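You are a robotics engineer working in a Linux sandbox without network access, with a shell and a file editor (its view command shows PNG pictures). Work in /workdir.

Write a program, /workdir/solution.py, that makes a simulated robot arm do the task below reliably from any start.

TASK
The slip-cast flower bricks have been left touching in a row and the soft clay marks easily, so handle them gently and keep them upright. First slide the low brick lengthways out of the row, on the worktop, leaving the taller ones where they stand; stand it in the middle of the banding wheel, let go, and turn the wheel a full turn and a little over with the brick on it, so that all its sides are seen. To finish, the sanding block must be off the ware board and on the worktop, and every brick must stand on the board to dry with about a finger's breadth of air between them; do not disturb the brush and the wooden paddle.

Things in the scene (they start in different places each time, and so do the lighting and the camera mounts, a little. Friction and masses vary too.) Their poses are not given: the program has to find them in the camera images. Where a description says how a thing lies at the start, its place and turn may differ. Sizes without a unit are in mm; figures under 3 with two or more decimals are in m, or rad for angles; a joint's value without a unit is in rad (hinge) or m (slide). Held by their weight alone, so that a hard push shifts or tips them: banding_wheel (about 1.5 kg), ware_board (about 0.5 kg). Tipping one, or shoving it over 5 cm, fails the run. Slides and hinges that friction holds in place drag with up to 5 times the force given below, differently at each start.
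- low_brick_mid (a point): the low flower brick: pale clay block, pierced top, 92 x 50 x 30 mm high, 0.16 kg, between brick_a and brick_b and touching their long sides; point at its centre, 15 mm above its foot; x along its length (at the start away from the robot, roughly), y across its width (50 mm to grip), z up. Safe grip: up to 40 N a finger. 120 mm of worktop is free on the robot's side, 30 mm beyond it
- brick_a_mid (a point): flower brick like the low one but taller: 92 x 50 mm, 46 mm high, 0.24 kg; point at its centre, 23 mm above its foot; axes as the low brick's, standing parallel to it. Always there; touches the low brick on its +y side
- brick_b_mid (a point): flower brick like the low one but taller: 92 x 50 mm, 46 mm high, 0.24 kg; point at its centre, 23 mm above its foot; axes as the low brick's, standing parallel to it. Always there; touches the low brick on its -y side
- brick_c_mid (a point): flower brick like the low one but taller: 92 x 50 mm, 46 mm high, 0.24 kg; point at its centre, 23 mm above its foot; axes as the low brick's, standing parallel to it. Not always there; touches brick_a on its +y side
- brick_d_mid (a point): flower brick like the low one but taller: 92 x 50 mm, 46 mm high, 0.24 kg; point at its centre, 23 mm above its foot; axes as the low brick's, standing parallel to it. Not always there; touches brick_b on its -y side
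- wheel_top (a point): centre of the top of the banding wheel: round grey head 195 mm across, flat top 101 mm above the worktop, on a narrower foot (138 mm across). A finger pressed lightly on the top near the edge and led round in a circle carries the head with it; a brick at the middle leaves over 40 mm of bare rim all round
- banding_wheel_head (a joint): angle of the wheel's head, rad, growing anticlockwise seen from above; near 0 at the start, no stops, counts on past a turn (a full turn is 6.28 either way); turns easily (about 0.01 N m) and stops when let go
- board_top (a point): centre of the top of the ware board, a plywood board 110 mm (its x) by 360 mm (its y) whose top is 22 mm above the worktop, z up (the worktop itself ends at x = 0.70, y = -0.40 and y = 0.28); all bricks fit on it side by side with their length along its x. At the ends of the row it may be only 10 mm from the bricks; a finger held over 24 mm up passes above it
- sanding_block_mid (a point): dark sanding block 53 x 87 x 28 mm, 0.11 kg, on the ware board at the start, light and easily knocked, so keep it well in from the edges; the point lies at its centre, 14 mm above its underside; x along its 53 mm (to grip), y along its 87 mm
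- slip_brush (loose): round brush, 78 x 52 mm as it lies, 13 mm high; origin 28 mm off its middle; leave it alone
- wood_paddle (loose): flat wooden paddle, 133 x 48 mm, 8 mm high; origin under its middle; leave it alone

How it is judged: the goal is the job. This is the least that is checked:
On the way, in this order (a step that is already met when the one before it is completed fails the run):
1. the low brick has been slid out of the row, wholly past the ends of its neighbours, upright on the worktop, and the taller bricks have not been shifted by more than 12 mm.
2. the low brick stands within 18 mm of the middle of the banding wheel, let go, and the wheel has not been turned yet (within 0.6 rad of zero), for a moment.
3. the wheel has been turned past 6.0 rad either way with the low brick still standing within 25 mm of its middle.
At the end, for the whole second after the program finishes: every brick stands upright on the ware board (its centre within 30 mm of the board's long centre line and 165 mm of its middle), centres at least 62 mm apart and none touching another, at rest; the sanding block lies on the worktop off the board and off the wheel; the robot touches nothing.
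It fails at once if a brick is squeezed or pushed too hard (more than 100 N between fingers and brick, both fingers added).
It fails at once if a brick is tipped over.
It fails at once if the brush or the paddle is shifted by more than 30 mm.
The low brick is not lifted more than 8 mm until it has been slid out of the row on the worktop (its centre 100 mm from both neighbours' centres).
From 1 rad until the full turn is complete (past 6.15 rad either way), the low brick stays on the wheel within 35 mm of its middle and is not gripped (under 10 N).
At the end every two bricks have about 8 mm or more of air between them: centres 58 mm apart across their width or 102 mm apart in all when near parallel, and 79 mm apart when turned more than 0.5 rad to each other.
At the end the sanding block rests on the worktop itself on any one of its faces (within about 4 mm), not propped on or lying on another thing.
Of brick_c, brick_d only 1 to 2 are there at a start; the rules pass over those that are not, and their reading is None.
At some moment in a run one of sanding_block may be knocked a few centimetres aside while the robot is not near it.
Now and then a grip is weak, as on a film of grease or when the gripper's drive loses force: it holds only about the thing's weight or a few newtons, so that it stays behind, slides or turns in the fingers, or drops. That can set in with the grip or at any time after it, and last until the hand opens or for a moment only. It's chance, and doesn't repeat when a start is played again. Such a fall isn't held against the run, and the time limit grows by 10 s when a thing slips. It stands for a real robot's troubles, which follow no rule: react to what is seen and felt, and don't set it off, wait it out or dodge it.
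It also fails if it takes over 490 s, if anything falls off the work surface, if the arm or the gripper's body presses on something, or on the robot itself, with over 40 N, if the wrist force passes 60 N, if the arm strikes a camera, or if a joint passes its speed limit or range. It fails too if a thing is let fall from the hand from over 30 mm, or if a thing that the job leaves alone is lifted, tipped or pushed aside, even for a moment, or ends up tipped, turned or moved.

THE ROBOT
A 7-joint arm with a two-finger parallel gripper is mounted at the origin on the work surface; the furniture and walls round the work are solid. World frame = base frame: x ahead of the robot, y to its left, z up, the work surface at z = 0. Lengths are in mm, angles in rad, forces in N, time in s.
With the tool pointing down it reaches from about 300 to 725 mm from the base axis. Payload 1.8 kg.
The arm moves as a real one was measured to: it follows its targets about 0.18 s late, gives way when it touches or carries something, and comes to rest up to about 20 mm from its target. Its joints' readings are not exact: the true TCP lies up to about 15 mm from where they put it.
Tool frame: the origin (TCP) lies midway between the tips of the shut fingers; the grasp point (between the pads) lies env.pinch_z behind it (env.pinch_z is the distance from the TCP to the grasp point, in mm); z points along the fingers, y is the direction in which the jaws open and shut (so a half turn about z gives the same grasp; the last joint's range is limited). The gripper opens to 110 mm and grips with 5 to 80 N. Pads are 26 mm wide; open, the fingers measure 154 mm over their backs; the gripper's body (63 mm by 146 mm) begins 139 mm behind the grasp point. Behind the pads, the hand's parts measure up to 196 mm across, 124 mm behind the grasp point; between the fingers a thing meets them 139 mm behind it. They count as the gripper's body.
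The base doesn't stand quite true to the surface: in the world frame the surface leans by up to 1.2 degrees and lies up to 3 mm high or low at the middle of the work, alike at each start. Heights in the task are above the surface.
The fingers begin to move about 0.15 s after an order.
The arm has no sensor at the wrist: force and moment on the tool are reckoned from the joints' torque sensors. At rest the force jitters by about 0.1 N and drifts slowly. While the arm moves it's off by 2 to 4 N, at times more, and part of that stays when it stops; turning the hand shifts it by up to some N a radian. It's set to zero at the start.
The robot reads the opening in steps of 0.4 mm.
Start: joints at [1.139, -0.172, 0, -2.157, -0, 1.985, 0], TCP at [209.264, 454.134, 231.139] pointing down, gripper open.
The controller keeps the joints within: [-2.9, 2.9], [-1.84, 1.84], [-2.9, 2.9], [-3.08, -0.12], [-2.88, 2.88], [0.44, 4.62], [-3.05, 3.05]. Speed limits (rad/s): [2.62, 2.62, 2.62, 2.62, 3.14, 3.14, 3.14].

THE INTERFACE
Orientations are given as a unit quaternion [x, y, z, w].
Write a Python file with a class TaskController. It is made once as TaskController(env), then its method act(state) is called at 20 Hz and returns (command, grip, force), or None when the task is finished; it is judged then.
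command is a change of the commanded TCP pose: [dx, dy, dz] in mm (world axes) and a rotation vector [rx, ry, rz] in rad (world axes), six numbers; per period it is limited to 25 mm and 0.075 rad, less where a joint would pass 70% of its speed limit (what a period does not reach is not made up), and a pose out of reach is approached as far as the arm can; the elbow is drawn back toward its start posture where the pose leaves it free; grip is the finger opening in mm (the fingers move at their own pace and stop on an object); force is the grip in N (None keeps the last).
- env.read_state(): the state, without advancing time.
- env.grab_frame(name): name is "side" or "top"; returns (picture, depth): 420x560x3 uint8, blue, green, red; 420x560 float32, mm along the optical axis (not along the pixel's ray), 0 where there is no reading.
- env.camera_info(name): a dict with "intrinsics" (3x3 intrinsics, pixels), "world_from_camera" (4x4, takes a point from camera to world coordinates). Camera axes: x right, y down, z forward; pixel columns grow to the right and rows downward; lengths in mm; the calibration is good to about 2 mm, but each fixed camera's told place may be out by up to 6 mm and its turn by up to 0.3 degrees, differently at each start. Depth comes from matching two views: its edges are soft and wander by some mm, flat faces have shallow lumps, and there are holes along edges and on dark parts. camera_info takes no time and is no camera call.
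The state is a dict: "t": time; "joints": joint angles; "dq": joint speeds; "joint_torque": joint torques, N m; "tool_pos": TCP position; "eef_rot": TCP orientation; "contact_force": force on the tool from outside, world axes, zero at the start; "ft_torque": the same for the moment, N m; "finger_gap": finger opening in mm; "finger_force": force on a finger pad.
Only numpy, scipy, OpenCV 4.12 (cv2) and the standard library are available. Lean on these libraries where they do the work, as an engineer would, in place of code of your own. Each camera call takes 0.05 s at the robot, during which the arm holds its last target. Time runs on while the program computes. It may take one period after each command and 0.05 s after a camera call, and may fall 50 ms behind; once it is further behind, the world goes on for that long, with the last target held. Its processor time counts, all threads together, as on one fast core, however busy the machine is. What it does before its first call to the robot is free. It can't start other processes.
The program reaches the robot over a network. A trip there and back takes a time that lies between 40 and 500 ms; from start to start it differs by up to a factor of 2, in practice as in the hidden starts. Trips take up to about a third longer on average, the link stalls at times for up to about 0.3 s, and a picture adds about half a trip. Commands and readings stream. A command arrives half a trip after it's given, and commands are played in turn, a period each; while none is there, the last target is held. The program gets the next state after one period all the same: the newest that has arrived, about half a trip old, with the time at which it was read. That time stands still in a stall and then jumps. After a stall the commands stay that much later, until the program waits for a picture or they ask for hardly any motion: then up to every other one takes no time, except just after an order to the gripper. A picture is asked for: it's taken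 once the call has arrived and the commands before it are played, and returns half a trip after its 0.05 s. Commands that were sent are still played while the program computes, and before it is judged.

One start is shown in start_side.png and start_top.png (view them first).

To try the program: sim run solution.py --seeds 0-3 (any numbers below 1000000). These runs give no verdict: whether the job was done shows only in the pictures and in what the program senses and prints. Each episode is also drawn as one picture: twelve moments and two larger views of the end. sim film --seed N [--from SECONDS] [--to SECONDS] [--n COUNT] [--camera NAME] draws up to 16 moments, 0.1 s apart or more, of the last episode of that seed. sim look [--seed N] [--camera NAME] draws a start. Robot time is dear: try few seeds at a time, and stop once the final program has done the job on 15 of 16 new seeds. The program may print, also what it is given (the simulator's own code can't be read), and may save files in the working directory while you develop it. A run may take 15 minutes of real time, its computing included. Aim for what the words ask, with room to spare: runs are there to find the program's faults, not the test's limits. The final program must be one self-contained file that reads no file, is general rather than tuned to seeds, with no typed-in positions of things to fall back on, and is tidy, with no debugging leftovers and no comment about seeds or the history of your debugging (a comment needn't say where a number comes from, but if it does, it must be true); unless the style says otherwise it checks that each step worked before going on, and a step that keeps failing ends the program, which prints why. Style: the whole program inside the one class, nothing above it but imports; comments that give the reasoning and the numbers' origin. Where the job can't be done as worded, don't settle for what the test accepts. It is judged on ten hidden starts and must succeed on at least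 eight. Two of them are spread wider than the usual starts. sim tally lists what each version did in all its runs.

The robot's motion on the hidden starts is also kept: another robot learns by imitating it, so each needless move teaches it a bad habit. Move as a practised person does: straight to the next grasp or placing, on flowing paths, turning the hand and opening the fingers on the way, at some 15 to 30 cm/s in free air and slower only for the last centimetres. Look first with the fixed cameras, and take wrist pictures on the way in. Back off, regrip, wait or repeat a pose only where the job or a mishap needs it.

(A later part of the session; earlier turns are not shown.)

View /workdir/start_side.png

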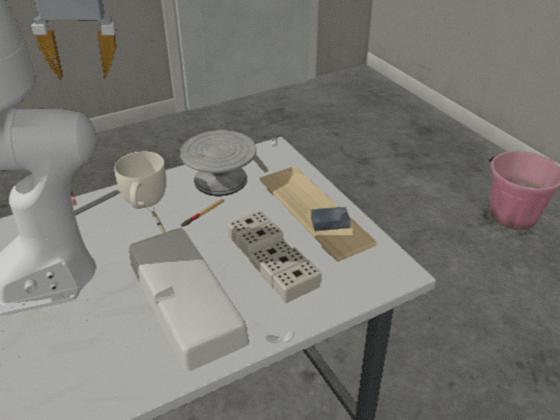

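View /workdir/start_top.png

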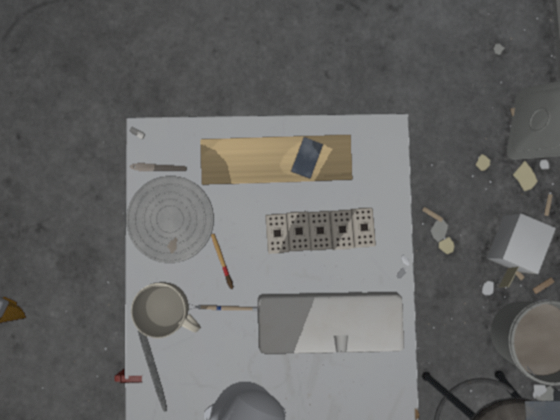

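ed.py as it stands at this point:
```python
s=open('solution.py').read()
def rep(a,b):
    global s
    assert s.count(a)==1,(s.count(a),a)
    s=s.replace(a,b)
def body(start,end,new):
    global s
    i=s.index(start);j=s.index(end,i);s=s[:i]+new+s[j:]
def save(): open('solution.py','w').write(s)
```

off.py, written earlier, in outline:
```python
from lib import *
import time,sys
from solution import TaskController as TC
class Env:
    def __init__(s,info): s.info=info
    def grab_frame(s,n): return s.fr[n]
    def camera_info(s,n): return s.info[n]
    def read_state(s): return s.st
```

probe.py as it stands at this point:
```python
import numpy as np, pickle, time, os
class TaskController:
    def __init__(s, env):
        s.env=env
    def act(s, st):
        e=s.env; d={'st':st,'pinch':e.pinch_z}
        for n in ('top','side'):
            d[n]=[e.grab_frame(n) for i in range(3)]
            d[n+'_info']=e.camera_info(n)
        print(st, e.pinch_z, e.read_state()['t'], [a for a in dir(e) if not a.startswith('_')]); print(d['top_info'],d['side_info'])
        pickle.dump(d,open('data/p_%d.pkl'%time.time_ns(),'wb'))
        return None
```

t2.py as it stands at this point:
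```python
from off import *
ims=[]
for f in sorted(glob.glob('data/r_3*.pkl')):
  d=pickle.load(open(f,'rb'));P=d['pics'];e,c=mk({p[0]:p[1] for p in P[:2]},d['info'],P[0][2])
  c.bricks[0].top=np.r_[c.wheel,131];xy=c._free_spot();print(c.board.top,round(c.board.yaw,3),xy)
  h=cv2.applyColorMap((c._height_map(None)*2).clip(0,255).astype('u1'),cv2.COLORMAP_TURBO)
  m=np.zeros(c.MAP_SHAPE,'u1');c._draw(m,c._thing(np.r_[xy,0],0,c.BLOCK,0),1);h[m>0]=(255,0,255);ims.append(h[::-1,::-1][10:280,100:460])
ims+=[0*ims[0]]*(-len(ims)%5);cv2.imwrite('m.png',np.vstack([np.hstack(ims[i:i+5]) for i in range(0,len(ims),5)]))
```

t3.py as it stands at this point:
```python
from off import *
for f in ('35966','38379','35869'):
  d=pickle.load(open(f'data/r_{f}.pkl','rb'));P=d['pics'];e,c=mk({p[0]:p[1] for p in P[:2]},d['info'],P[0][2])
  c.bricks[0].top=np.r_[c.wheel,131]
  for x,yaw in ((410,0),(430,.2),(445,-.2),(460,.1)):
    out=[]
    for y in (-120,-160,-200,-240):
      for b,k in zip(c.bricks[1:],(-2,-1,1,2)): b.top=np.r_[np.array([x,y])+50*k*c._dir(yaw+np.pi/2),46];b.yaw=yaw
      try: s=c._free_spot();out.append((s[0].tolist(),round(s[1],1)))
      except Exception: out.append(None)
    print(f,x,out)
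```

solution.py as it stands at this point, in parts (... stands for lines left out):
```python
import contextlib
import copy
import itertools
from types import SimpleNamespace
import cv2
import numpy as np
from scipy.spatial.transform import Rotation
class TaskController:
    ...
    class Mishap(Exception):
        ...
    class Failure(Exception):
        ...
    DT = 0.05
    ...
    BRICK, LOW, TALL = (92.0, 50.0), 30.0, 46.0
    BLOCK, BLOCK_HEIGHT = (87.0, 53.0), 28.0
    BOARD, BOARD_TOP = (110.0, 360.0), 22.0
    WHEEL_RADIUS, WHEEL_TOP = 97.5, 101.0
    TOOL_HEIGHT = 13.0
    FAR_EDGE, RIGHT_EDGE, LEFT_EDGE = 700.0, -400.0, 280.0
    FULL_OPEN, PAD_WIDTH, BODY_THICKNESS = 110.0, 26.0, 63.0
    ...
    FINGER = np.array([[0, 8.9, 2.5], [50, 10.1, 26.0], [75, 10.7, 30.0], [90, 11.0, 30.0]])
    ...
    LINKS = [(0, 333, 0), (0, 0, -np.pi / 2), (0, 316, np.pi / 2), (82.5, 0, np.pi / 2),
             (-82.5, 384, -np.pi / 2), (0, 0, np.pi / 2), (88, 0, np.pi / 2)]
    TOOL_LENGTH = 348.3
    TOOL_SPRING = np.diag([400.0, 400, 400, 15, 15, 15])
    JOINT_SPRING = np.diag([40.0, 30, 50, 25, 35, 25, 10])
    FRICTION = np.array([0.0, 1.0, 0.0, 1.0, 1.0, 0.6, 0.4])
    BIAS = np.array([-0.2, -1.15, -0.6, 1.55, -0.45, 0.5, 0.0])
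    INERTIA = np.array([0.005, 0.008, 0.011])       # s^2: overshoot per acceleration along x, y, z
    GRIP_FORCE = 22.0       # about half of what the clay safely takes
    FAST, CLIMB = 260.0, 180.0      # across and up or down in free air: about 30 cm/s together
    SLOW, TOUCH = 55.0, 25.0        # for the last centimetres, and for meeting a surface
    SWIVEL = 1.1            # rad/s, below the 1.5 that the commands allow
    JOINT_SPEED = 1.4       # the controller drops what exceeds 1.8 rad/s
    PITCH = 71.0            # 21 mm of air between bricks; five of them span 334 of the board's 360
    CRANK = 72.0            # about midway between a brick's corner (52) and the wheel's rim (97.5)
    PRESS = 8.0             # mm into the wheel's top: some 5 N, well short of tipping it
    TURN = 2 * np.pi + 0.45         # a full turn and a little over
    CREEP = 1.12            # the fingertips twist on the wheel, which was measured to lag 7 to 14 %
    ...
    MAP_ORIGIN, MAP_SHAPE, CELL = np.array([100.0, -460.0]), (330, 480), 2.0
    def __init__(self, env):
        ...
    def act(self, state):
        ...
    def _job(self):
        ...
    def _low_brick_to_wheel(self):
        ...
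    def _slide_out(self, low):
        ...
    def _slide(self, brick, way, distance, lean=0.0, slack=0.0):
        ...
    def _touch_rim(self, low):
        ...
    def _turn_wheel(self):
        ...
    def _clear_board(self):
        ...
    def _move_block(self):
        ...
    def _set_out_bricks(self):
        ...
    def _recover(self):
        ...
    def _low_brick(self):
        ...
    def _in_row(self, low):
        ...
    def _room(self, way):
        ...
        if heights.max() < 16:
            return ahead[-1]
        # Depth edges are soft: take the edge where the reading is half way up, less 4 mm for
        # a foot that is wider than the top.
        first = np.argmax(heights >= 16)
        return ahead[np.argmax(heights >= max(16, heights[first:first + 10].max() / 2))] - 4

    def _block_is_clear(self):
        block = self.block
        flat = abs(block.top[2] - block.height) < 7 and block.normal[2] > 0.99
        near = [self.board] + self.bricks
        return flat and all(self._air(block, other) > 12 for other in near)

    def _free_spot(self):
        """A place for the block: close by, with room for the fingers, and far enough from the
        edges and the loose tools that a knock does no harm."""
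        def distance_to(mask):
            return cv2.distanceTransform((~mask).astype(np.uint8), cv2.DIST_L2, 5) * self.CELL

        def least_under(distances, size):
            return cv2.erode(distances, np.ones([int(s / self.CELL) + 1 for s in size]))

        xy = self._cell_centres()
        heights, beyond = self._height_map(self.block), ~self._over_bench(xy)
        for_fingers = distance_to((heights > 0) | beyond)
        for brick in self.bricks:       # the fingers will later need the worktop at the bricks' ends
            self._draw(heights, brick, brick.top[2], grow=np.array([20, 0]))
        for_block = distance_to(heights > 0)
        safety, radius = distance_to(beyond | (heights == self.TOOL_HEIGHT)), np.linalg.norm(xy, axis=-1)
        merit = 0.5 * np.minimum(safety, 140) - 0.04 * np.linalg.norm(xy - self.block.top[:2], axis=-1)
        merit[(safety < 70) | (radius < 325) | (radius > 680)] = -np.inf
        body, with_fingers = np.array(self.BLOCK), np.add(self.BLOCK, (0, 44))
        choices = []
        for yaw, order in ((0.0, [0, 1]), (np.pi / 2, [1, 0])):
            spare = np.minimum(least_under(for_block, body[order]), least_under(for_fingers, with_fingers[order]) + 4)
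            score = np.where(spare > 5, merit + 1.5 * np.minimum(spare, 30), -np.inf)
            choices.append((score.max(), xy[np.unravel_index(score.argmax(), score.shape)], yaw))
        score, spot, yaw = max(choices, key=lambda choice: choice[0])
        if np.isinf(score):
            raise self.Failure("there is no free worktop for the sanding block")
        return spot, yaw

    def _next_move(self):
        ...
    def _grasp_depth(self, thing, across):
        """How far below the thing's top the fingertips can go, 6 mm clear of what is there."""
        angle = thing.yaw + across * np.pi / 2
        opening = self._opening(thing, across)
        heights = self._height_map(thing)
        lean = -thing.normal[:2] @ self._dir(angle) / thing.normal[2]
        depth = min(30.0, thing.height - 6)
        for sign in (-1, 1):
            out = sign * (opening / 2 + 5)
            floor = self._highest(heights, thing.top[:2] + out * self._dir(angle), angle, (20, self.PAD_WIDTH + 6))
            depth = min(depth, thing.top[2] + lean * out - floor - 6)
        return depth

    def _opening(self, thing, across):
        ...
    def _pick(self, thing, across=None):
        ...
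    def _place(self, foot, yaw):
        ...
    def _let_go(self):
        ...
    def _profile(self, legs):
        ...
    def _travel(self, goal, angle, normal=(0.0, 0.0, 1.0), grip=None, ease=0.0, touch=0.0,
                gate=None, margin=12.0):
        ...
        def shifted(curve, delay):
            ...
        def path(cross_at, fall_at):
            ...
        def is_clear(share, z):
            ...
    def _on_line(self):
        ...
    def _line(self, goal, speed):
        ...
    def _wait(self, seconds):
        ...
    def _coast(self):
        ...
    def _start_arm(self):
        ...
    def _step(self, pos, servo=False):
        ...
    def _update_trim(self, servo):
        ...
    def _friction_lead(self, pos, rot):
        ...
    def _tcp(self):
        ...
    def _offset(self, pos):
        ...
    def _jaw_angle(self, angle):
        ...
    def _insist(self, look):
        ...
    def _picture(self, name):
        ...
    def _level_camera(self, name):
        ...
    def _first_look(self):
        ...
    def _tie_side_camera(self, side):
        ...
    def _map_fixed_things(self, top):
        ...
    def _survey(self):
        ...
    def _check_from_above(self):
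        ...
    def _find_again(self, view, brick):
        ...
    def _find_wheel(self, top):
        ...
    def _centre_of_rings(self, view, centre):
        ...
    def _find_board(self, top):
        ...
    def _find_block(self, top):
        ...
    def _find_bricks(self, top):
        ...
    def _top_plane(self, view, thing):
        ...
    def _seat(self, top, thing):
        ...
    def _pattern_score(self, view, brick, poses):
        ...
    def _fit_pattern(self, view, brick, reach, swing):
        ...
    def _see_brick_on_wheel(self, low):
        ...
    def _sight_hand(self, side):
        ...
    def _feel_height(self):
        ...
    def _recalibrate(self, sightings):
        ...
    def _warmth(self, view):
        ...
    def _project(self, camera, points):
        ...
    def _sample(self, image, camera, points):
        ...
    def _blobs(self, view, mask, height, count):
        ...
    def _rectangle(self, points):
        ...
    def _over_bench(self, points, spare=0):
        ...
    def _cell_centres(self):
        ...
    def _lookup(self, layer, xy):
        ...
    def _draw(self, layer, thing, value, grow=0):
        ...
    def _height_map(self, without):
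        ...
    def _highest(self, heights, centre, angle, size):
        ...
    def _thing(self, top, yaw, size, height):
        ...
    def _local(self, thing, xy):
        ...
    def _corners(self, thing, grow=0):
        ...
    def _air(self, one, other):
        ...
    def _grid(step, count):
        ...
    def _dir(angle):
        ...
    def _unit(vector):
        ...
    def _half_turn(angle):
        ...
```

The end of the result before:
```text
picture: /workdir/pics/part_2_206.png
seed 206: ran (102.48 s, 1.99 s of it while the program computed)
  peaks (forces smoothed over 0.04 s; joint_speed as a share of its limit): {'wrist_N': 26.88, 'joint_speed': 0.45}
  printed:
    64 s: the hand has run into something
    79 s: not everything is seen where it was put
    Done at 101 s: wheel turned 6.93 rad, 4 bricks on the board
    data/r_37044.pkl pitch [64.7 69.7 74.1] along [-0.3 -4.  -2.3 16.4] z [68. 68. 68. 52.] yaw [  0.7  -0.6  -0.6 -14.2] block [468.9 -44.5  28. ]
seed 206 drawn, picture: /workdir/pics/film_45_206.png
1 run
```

```bash
cd /workdir; cp data/r_37044.pkl data/r_g.pkl; python3 - <<'E'
from ed import *
body("    def _block_is_clear","    def _free_spot",'''    def _block_is_clear(self):
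        """Does the block lie flat on the worktop, where it can be left?

        Knocked up against the board or under the wheel's head it is better moved again, but
        not at the price of forcing the fingers in between things.
        """
        block = self.block
        if abs(block.top[2] - block.height) > 7 or block.normal[2] < 0.99:
            return False
        crowded = (self._air(block, self.board) < 3
                   or np.linalg.norm(block.top[:2] - self.wheel) < self.WHEEL_RADIUS + 25)
        return not crowded or max(self._grasp_depth(block, across) for across in (False, True)) < 12

''')
rep('''            floor = self._highest(heights, thing.top[:2] + out * self._dir(angle), angle, (20, self.PAD_WIDTH + 6))
            depth = min(depth, thing.top[2] + lean * out - floor - 6)
''','''            # A finger is a wedge: its tip needs a 20 mm slot, and from 25 mm up it needs 40.
            for slot, above_tip in ((20, 0), (40, 25)):
                middle = thing.top[:2] + (out + sign * (slot - 20) / 2) * self._dir(angle)
                floor = self._highest(heights, middle, angle, (slot, self.PAD_WIDTH + 6)) - above_tip
                depth = min(depth, thing.top[2] + lean * out - floor - 6)
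''')
rep('''        merit[(safety < 70)''','''        # Nor should a knock wedge it against the board or the wheel, where it is hard to take again.
        wedging = distance_to(np.isin(self.fixed, (self.BOARD_TOP, self.WHEEL_TOP)))
        merit += 0.6 * np.minimum(wedging, 120)
        merit[(safety < 70)''')
save()
from off import *
for f in sorted(glob.glob('data/r_3*.pkl')):
  d=pickle.load(open(f,'rb'));P=d['pics'];e,c=mk({p[0]:p[1] for p in P[:2]},d['info'],P[0][2])
  dl=c._grasp_depth(c.bricks[0],False);c.bricks[0].top=np.r_[c.wheel,131];db=c._grasp_depth(c.block,True);xy,yaw=c._free_spot();c.block.top=np.r_[xy,28];c.block.yaw=yaw
  print(f[7:12],'row',c.row.top[:2],xy,round(yaw,1),'air %.0f'%c._air(c.block,c.board),'depths',np.array([dl,db]+[c._grasp_depth(b,False) for b in c.bricks]))
d=pickle.load(open('data/r_g.pkl','rb'));P=d['pics'];e,c=mk({p[0]:p[1] for p in P[:2]},d['info'],P[0][2])
for p in P[2:]:
  if p[0]=='top':
    e.fr={'top':p[1]}
    try: c._survey();print(c.block.top,c._air(c.block,c.board),c._block_is_clear(),[c._grasp_depth(c.block,a) for a in (0,1)])
    except Exception as x: print(x)
E
```

```text
35021 row [ 447.1 -190.9] [ 340. -142.] 1.6 air 203 depths [24. 22. 24. 30. 30. 30. 30.]
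35233 row [ 462.5 -245.2] [ 350. -110.] 1.6 air 203 depths [24. 22. 24. 30. 30. 30.]
35732 row [ 483.2 -196.4] [ 368. -134.] 1.6 air 192 depths [24. 22. 24. 30. 30. 30. 30.]
35869 row [ 468.5 -140.4] [ 352. -194.] 1.6 air 195 depths [24. 22. 24. 30. 30. 30. 30.]
35930 row [ 484.8 -148.4] [364. -68.] 1.6 air 173 depths [24. 22. 24. 30. 30. 30. 30.]
35966 row [417.5 -87.7] [ 372. -284.] 1.6 air 160 depths [24. 22. 24. 30. 30. 30. 30.]
36014 row [ 438.5 -131.6] [ 332. -128.] 1.6 air 187 depths [24. 22. 24. 30. 30. 30.]
36111 row [ 480.5 -138.4] [ 364. -190.] 1.6 air 183 depths [-1. 22. 24. 30. 30. 30.]
36358 row [ 451.7 -162.1] [ 342. -240.] 1.6 air 205 depths [24. 22. 24. 30. 30. 30. 30.]
36420 row [ 462.8 -123.7] [ 346. -130.] 1.6 air 187 depths [24. 22. 24. 30. 30. 30.]
36742 row [ 490.5 -190.6] [ 372. -146.] 1.6 air 175 depths [24. 22. 24. 30. 30. 30.]
36928 row [ 499.8 -245.8] [464. -46.] 1.6 air 97 depths [-1. 22. 24. 30. 30. 30. 30.]
36950 row [ 484.5 -206.7] [386. -58.] 0.0 air 138 depths [24.  22.  24.  30.  21.6 30. ]
37027 row [ 439.4 -198.8] [ 336. -228.] 1.6 air 191 depths [24. 22. 24. 30. 30. 30.]
37044 row [ 446.8 -187.2] [ 342. -132.] 1.6 air 179 depths [24. 22. 24. 30. 30. 30.]
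37220 row [ 471.1 -121.7] [ 356. -256.] 1.6 air 174 depths [24. 22. 24. 30. 30. 30.]
38354 row [ 484.8 -216.1] [ 358. -152.] 1.6 air 177 depths [24. 22. 24. 30. 30. 30.]
38368 row [ 476.  -137.4] [ 356. -104.] 1.6 air 183 depths [24. 22. 24. 30. 30. 30.]
38379 row [441.4 -94.1] [ 420. -296.] 0.0 air 77 depths [24. 22. 24. 30. 30. 30. 30.]
38462 row [ 500.6 -201.6] [ 374. -256.] 1.6 air 177 depths [24. 22. 24. 30. 30. 30. 30.]
38492 row [ 474.4 -196. ] [ 356. -156.] 1.6 air 190 depths [24. 22. 24. 30. 30. 30. 30.]
38580 row [ 486.5 -220.8] [456. -66.] 0.0 air 77 depths [24. 22. 24. 30. 30. 30.]
38958 row [ 473.3 -220.8] [ 358. -100.] 1.6 air 173 depths [24. 22. 24. 30. 30. 30. 30.]
the sanding block is not seen, or a brick is not seen standing
the sanding block is not seen, or a brick is not seen standing
[516.9 -35.   28. ] 3.2398249392293685 True [np.float64(-79.0), np.float64(-30.0)]
[516.8 -36.2  28. ] 3.3463545121640514 True [np.float64(-79.0), np.float64(-30.0)]
[470.  -44.4  28. ] 50.181424114783184 True [np.float64(-54.0), 22.0]
[468.9 -44.5  28. ] 51.27110194791105 True [np.float64(-54.0), 22.0]
[470.1 -44.4  28. ] 50.11820331211098 True [np.float64(-54.0), 22.0]
[468.9 -44.5  28. ] 51.3412180748428 True [np.float64(-54.0), 22.0]
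```

```bash
cd /workdir; python3 - <<'E'
from ed import *
rep('''            # A finger is a wedge: its tip needs a 20 mm slot, and from 25 mm up it needs 40.
            for slot, above_tip in ((20, 0), (40, 25)):''','''            # A finger is a wedge (see FINGER): the higher above its tip, the wider a slot it needs.
            for slot, above_tip in ((20, 0), (28, 20), (35, 37), (42, 55)):''')
save()
from off import *
for f in ('36111','36928','36950','38354','37220'):
  d=pickle.load(open(f'data/r_{f}.pkl','rb'));P=d['pics'];e,c=mk({p[0]:p[1] for p in P[:2]},d['info'],P[0][2])
  print([c._grasp_depth(b,False) for b in c.bricks])
E
sim run solution.py --seeds 300-307
```

```text
[np.float64(11.0), 30.0, 30.0, 30.0]
[np.float64(11.0), 30.0, 30.0, 30.0, 30.0]
[24.0, 30.0, np.float64(21.576520919799805), np.float64(10.0)]
[np.float64(22.0), 30.0, 30.0, 30.0]
[24.0, 30.0, np.float64(10.0), 30.0]
seed 300: ran (72.35 s, 1.01 s of it while the program computed)
  peaks (forces smoothed over 0.04 s; joint_speed as a share of its limit): {'wrist_N': 7.08, 'joint_speed': 0.38}
  printed:
    Done at 71 s: wheel turned 6.94 rad, 5 bricks on the board
seed 301: ran (79.13 s, 1.39 s of it while the program computed)
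  peaks (forces smoothed over 0.04 s; joint_speed as a share of its limit): {'wrist_N': 6.64, 'joint_speed': 0.44}
  printed:
    30 s: the thing has slipped out of the fingers
    Done at 78 s: wheel turned 6.93 rad, 5 bricks on the board
seed 302: ran (70.03 s, 1.11 s of it while the program computed)
  peaks (forces smoothed over 0.04 s; joint_speed as a share of its limit): {'wrist_N': 6.29, 'joint_speed': 0.39}
  printed:
    Done at 68 s: wheel turned 6.71 rad, 5 bricks on the board
seed 303: ran (63.58 s, 1.07 s of it while the program computed)
  peaks (forces smoothed over 0.04 s; joint_speed as a share of its limit): {'wrist_N': 7.46, 'joint_speed': 0.46}
  printed:
    Done at 62 s: wheel turned 6.84 rad, 4 bricks on the board
seed 304: ran (74.91 s, 0.73 s of it while the program computed)
  peaks (forces smoothed over 0.04 s; joint_speed as a share of its limit): {'wrist_N': 5.83, 'joint_speed': 0.46}
  printed:
    Done at 73 s: wheel turned 6.46 rad, 4 bricks on the board
seed 305: ran (77.28 s, 1.03 s of it while the program computed)
  peaks (forces smoothed over 0.04 s; joint_speed as a share of its limit): {'wrist_N': 11.2, 'joint_speed': 0.46}
  printed:
    31 s: a finger came down on something
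    Done at 76 s: wheel turned 6.85 rad, 4 bricks on the board
seed 306: ran (69.28 s, 0.95 s of it while the program computed)
  peaks (forces smoothed over 0.04 s; joint_speed as a share of its limit): {'wrist_N': 6.76, 'joint_speed': 0.46}
  printed:
    Done at 68 s: wheel turned 6.71 rad, 5 bricks on the board
seed 307: ran (76.98 s, 0.82 s of it while the program computed)
  peaks (forces smoothed over 0.04 s; joint_speed as a share of its limit): {'wrist_N': 6.28, 'joint_speed': 0.46}
  printed:
    17 s: the thing has slipped out of the fingers
    Done at 75 s: wheel turned 7.16 rad, 4 bricks on the board
seed 300 drawn, picture: /workdir/pics/film_53_300.png
seed 301 drawn, picture: /workdir/pics/film_53_301.png
seed 302 drawn, picture: /workdir/pics/film_53_302.png
seed 303 drawn, picture: /workdir/pics/film_53_303.png
seed 304 drawn, picture: /workdir/pics/film_53_304.png
seed 305 drawn, picture: /workdir/pics/film_53_305.png
seed 306 drawn, picture: /workdir/pics/film_53_306.png
seed 307 drawn, picture: /workdir/pics/film_53_307.png
8 run
```

```bash
cd /workdir; sim run solution.py --seeds 308-315; python3 - <<'E'
import cv2,glob,numpy as np
ims=[]
for s in range(300,316):
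    im=cv2.imread(glob.glob(f'pics/film_*_{s}.png')[0])[675+100:675+370,110:470];im=cv2.resize(im,(480,360));cv2.putText(im,str(s),(5,20),0,.7,(0,255,255),2);ims.append(im)
cv2.imwrite('m.png',np.vstack([np.hstack(ims[i:i+4]) for i in range(0,16,4)]))
E
```

View /workdir/m.png

```text
seed 308: ran (81.04 s, 0.99 s of it while the program computed)
  peaks (forces smoothed over 0.04 s; joint_speed as a share of its limit): {'wrist_N': 7.19, 'joint_speed': 0.42}
  printed:
    37 s: the thing has slipped out of the fingers
    Done at 79 s: wheel turned 6.91 rad, 4 bricks on the board
seed 309: ran (81.68 s, 1.13 s of it while the program computed)
  peaks (forces smoothed over 0.04 s; joint_speed as a share of its limit): {'wrist_N': 6.07, 'joint_speed': 0.47}
  printed:
    48 s: the thing has slipped out of the fingers
    Done at 80 s: wheel turned 6.98 rad, 5 bricks on the board
seed 310: ran (87.19 s, 1.01 s of it while the program computed)
  peaks (forces smoothed over 0.04 s; joint_speed as a share of its limit): {'wrist_N': 6.8, 'joint_speed': 0.41}
  printed:
    46 s: the thing has slipped out of the fingers
    73 s: the thing has slipped out of the fingers
    Done at 86 s: wheel turned 7.02 rad, 4 bricks on the board
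seed 311: ran (27.16 s, 1.12 s of it while the program computed)
  peaks (forces smoothed over 0.04 s; joint_speed as a share of its limit): {'wrist_N': 13.12, 'joint_speed': 0.29}
  printed:
    19 s: the low brick is not seen on the wheel
    Stopped at 25 s: the sanding block is not seen, or a brick is not seen standing
seed 312: ran (72.22 s, 0.81 s of it while the program computed)
  peaks (forces smoothed over 0.04 s; joint_speed as a share of its limit): {'wrist_N': 6.33, 'joint_speed': 0.46}
  printed:
    Done at 71 s: wheel turned 6.93 rad, 5 bricks on the board
seed 313: ran (82.77 s, 1.23 s of it while the program computed)
  peaks (forces smoothed over 0.04 s; joint_speed as a share of its limit): {'wrist_N': 8.33, 'joint_speed': 0.42}
  printed:
    39 s: the sanding block is not lying clear on the worktop
    Done at 81 s: wheel turned 6.77 rad, 5 bricks on the board
seed 314: ran (74.27 s, 0.88 s of it while the program computed)
  peaks (forces smoothed over 0.04 s; joint_speed as a share of its limit): {'wrist_N': 7.33, 'joint_speed': 0.41}
  printed:
    Done at 73 s: wheel turned 6.91 rad, 5 bricks on the board
seed 315: ran (39.51 s, 1.62 s of it while the program computed)
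  peaks (forces smoothed over 0.04 s; joint_speed as a share of its limit): {'wrist_N': 5.67, 'joint_speed': 0.37}
  printed:
    31 s: the thing has slipped out of the fingers
    Stopped at 38 s: the sanding block is not seen, or a brick is not seen standing
seed 308 drawn, picture: /workdir/pics/film_61_308.png
seed 309 drawn, picture: /workdir/pics/film_61_309.png
seed 310 drawn, picture: /workdir/pics/film_61_310.png
seed 311 drawn, picture: /workdir/pics/film_61_311.png
seed 312 drawn, picture: /workdir/pics/film_61_312.png
seed 313 drawn, picture: /workdir/pics/film_61_313.png
seed 314 drawn, picture: /workdir/pics/film_61_314.png
seed 315 drawn, picture: /workdir/pics/film_61_315.png
8 run
```

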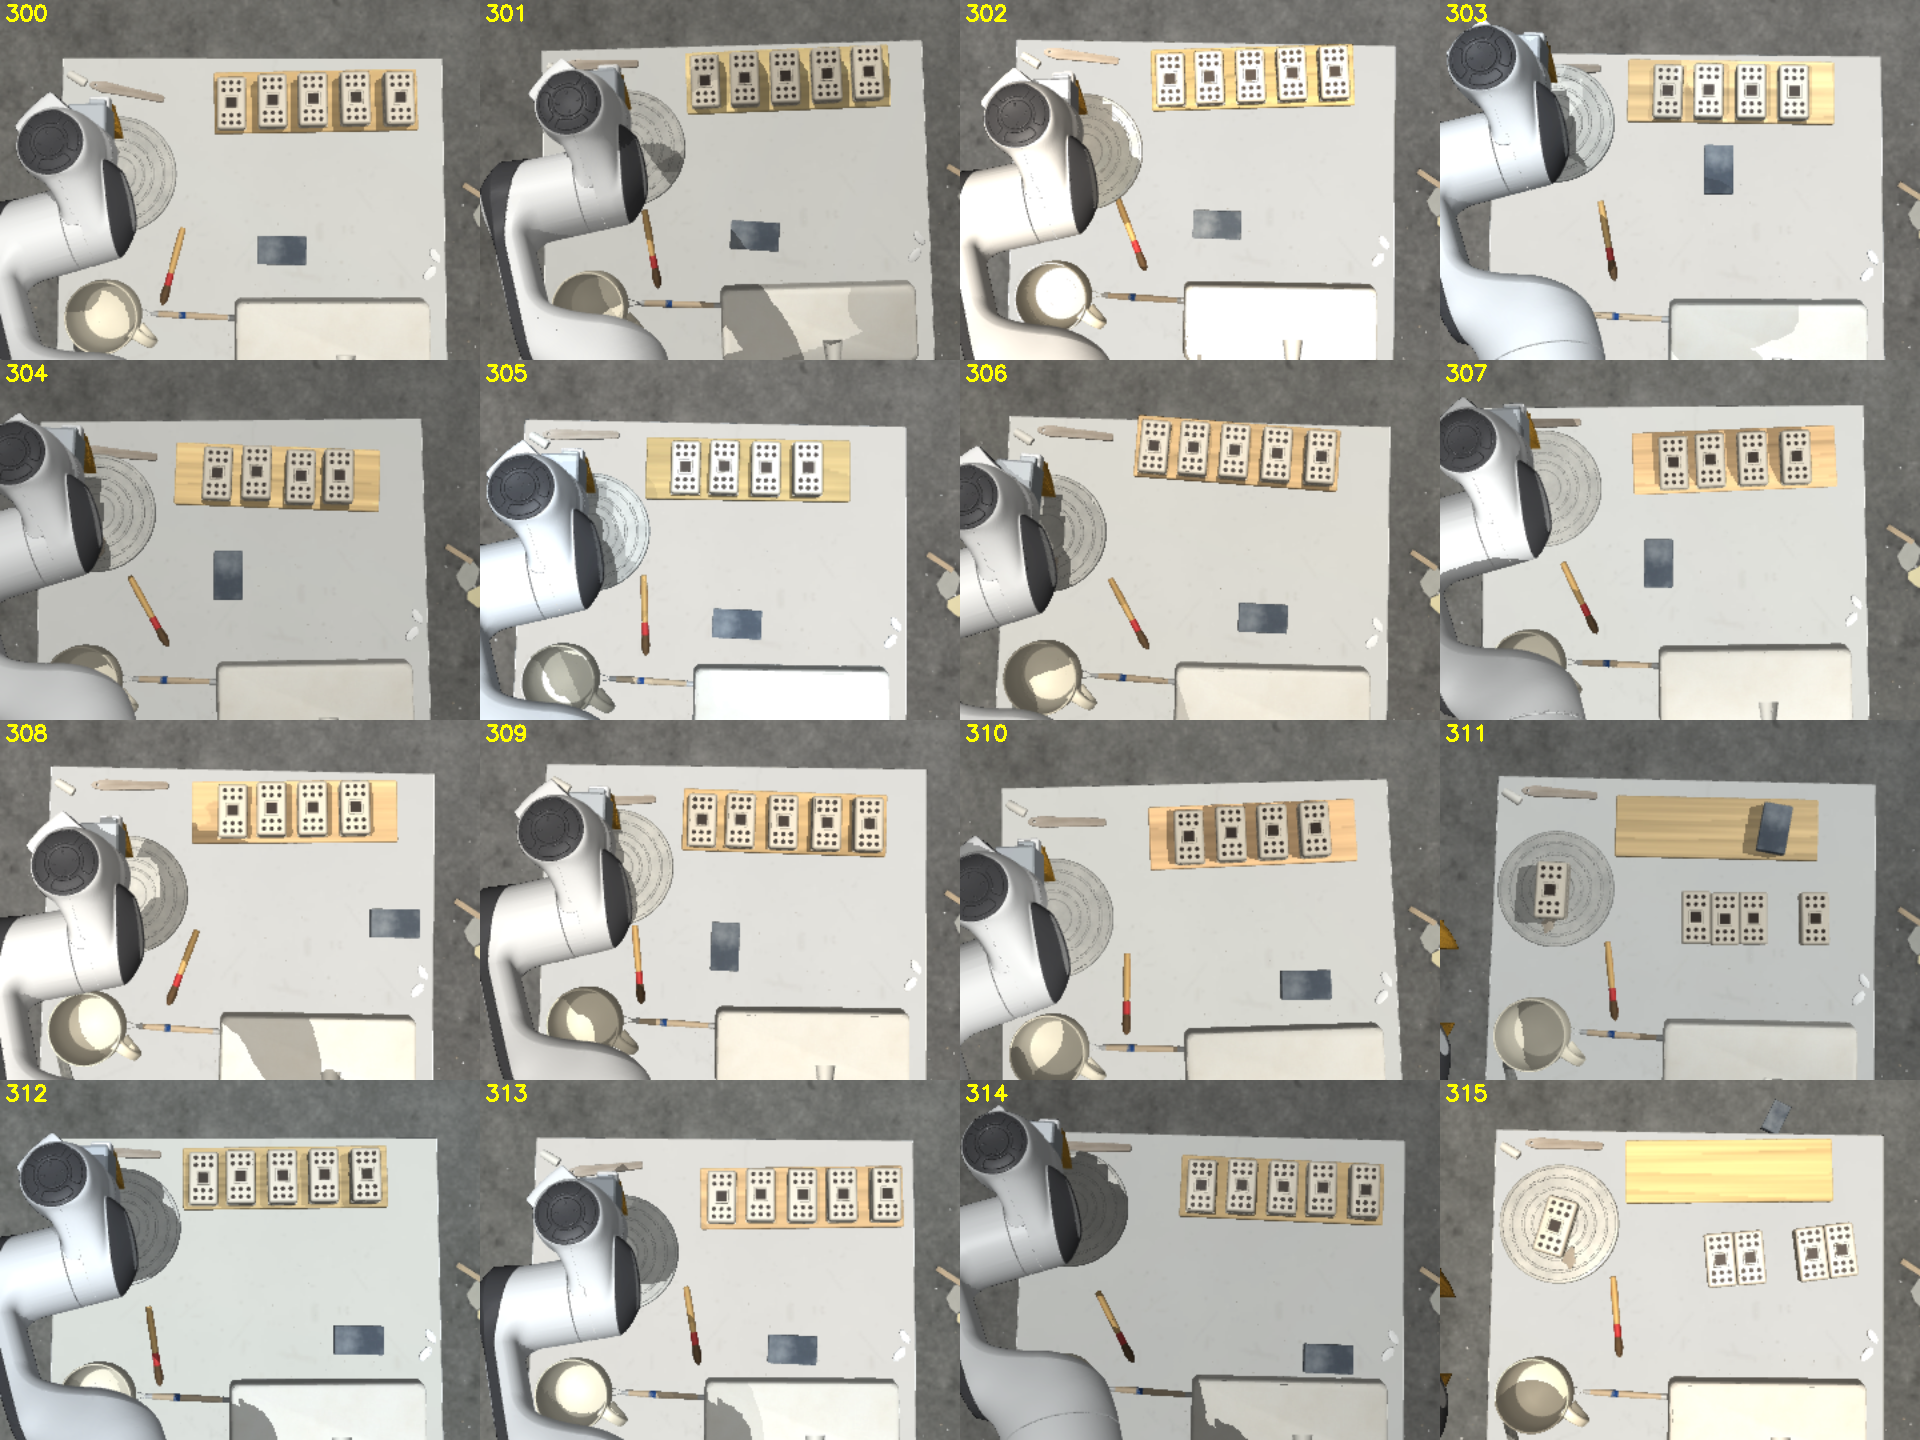

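```bash
cd /workdir; sim film --seed 315 --from 21 --to 33 --n 16; sim film --seed 313 --from 26 --to 44 --n 16; sim run probe.py --seeds 311 >/dev/null; python3 - <<'E'
from off import *
import os
d=pickle.load(open(max(glob.glob('data/p_*'),key=os.path.getmtime),'rb'));pickle.dump(d,open('data/q311.pkl','wb'))
for k in range(3):
    e,c=mk({n:d[n][k] for n in('top','side')},{n:d[n+'_info'] for n in('top','side')},d['st']);top=c._picture('top');print([(b.top,round(b.seen_height,1),b.normal[2].round(2),c._top_plane(top,b)*[100,100,1]) for b in c.bricks])
h=cv2.applyColorMap(np.clip((np.nan_to_num(top.points[...,2])+15)*255/80,0,255).astype('u1'),cv2.COLORMAP_TURBO)
cv2.imwrite('m.png',cv2.resize(np.hstack([d['top'][2][0][100:300,200:430],h[100:300,200:430]]),None,fx=3,fy=3))
E
ls -t pics | head -4
```

View /workdir/m.png

```text
picture: /workdir/pics/part_3_315.png
picture: /workdir/pics/part_4_313.png
[(array([ 461.5, -233. ,   45.8]), np.float64(45.8), np.float64(1.0), array([10.4, -7.4, 45.8])), (array([457.5, -81.8,  46. ]), np.float64(46.5), np.float64(1.0), array([-6.1,  6.1, 46.5])), (array([ 461.5, -283.5,   46. ]), np.float64(47.6), np.float64(1.0), array([-3. , -3.4, 47.6])), (array([ 455.6, -132.3,   46. ]), np.float64(49.1), np.float64(1.0), array([11.2, 13.1, 49.1]))]
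[(array([ 461.5, -232.9,   46.8]), np.float64(46.8), np.float64(1.0), array([ 7. , -0.6, 46.8])), (array([457.4, -81.7,  46. ]), np.float64(47.6), np.float64(1.0), array([-8. , -4.1, 47.6])), (array([ 455.5, -132.3,   46. ]), np.float64(48.1), np.float64(1.0), array([ 7. ,  6.8, 48.1])), (array([ 461.4, -283.6,   46. ]), np.float64(48.6), np.float64(1.0), array([-4.6,  7.1, 48.7]))]
[(array([ 461.4, -233.2,   43.8]), np.float64(43.8), np.float64(1.0), array([  4.2, -19.4,  43.8])), (array([457.5, -81.8,  46. ]), np.float64(44.0), np.float64(1.0), array([-7.8, -3.1, 44. ])), (array([ 455.4, -132.4,   46. ]), np.float64(46.8), np.float64(1.0), array([ 8.3, 14.2, 46.8])), (array([ 461.4, -283.5,   46. ]), np.float64(47.1), np.float64(1.0), array([ 1.2, -1.5, 47.2]))]
part_4_313.png
part_3_315.png
film_61_315.png
film_61_314.png
```

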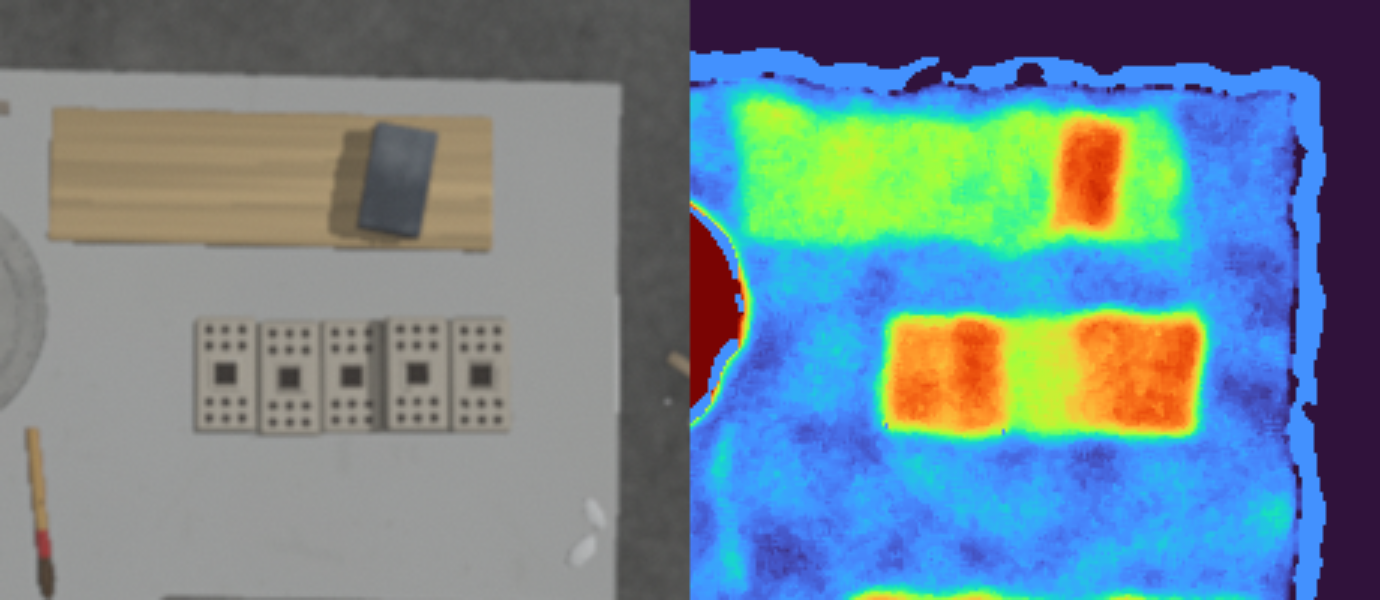

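View /workdir/pics/part_3_315.png

View /workdir/pics/part_4_313.png

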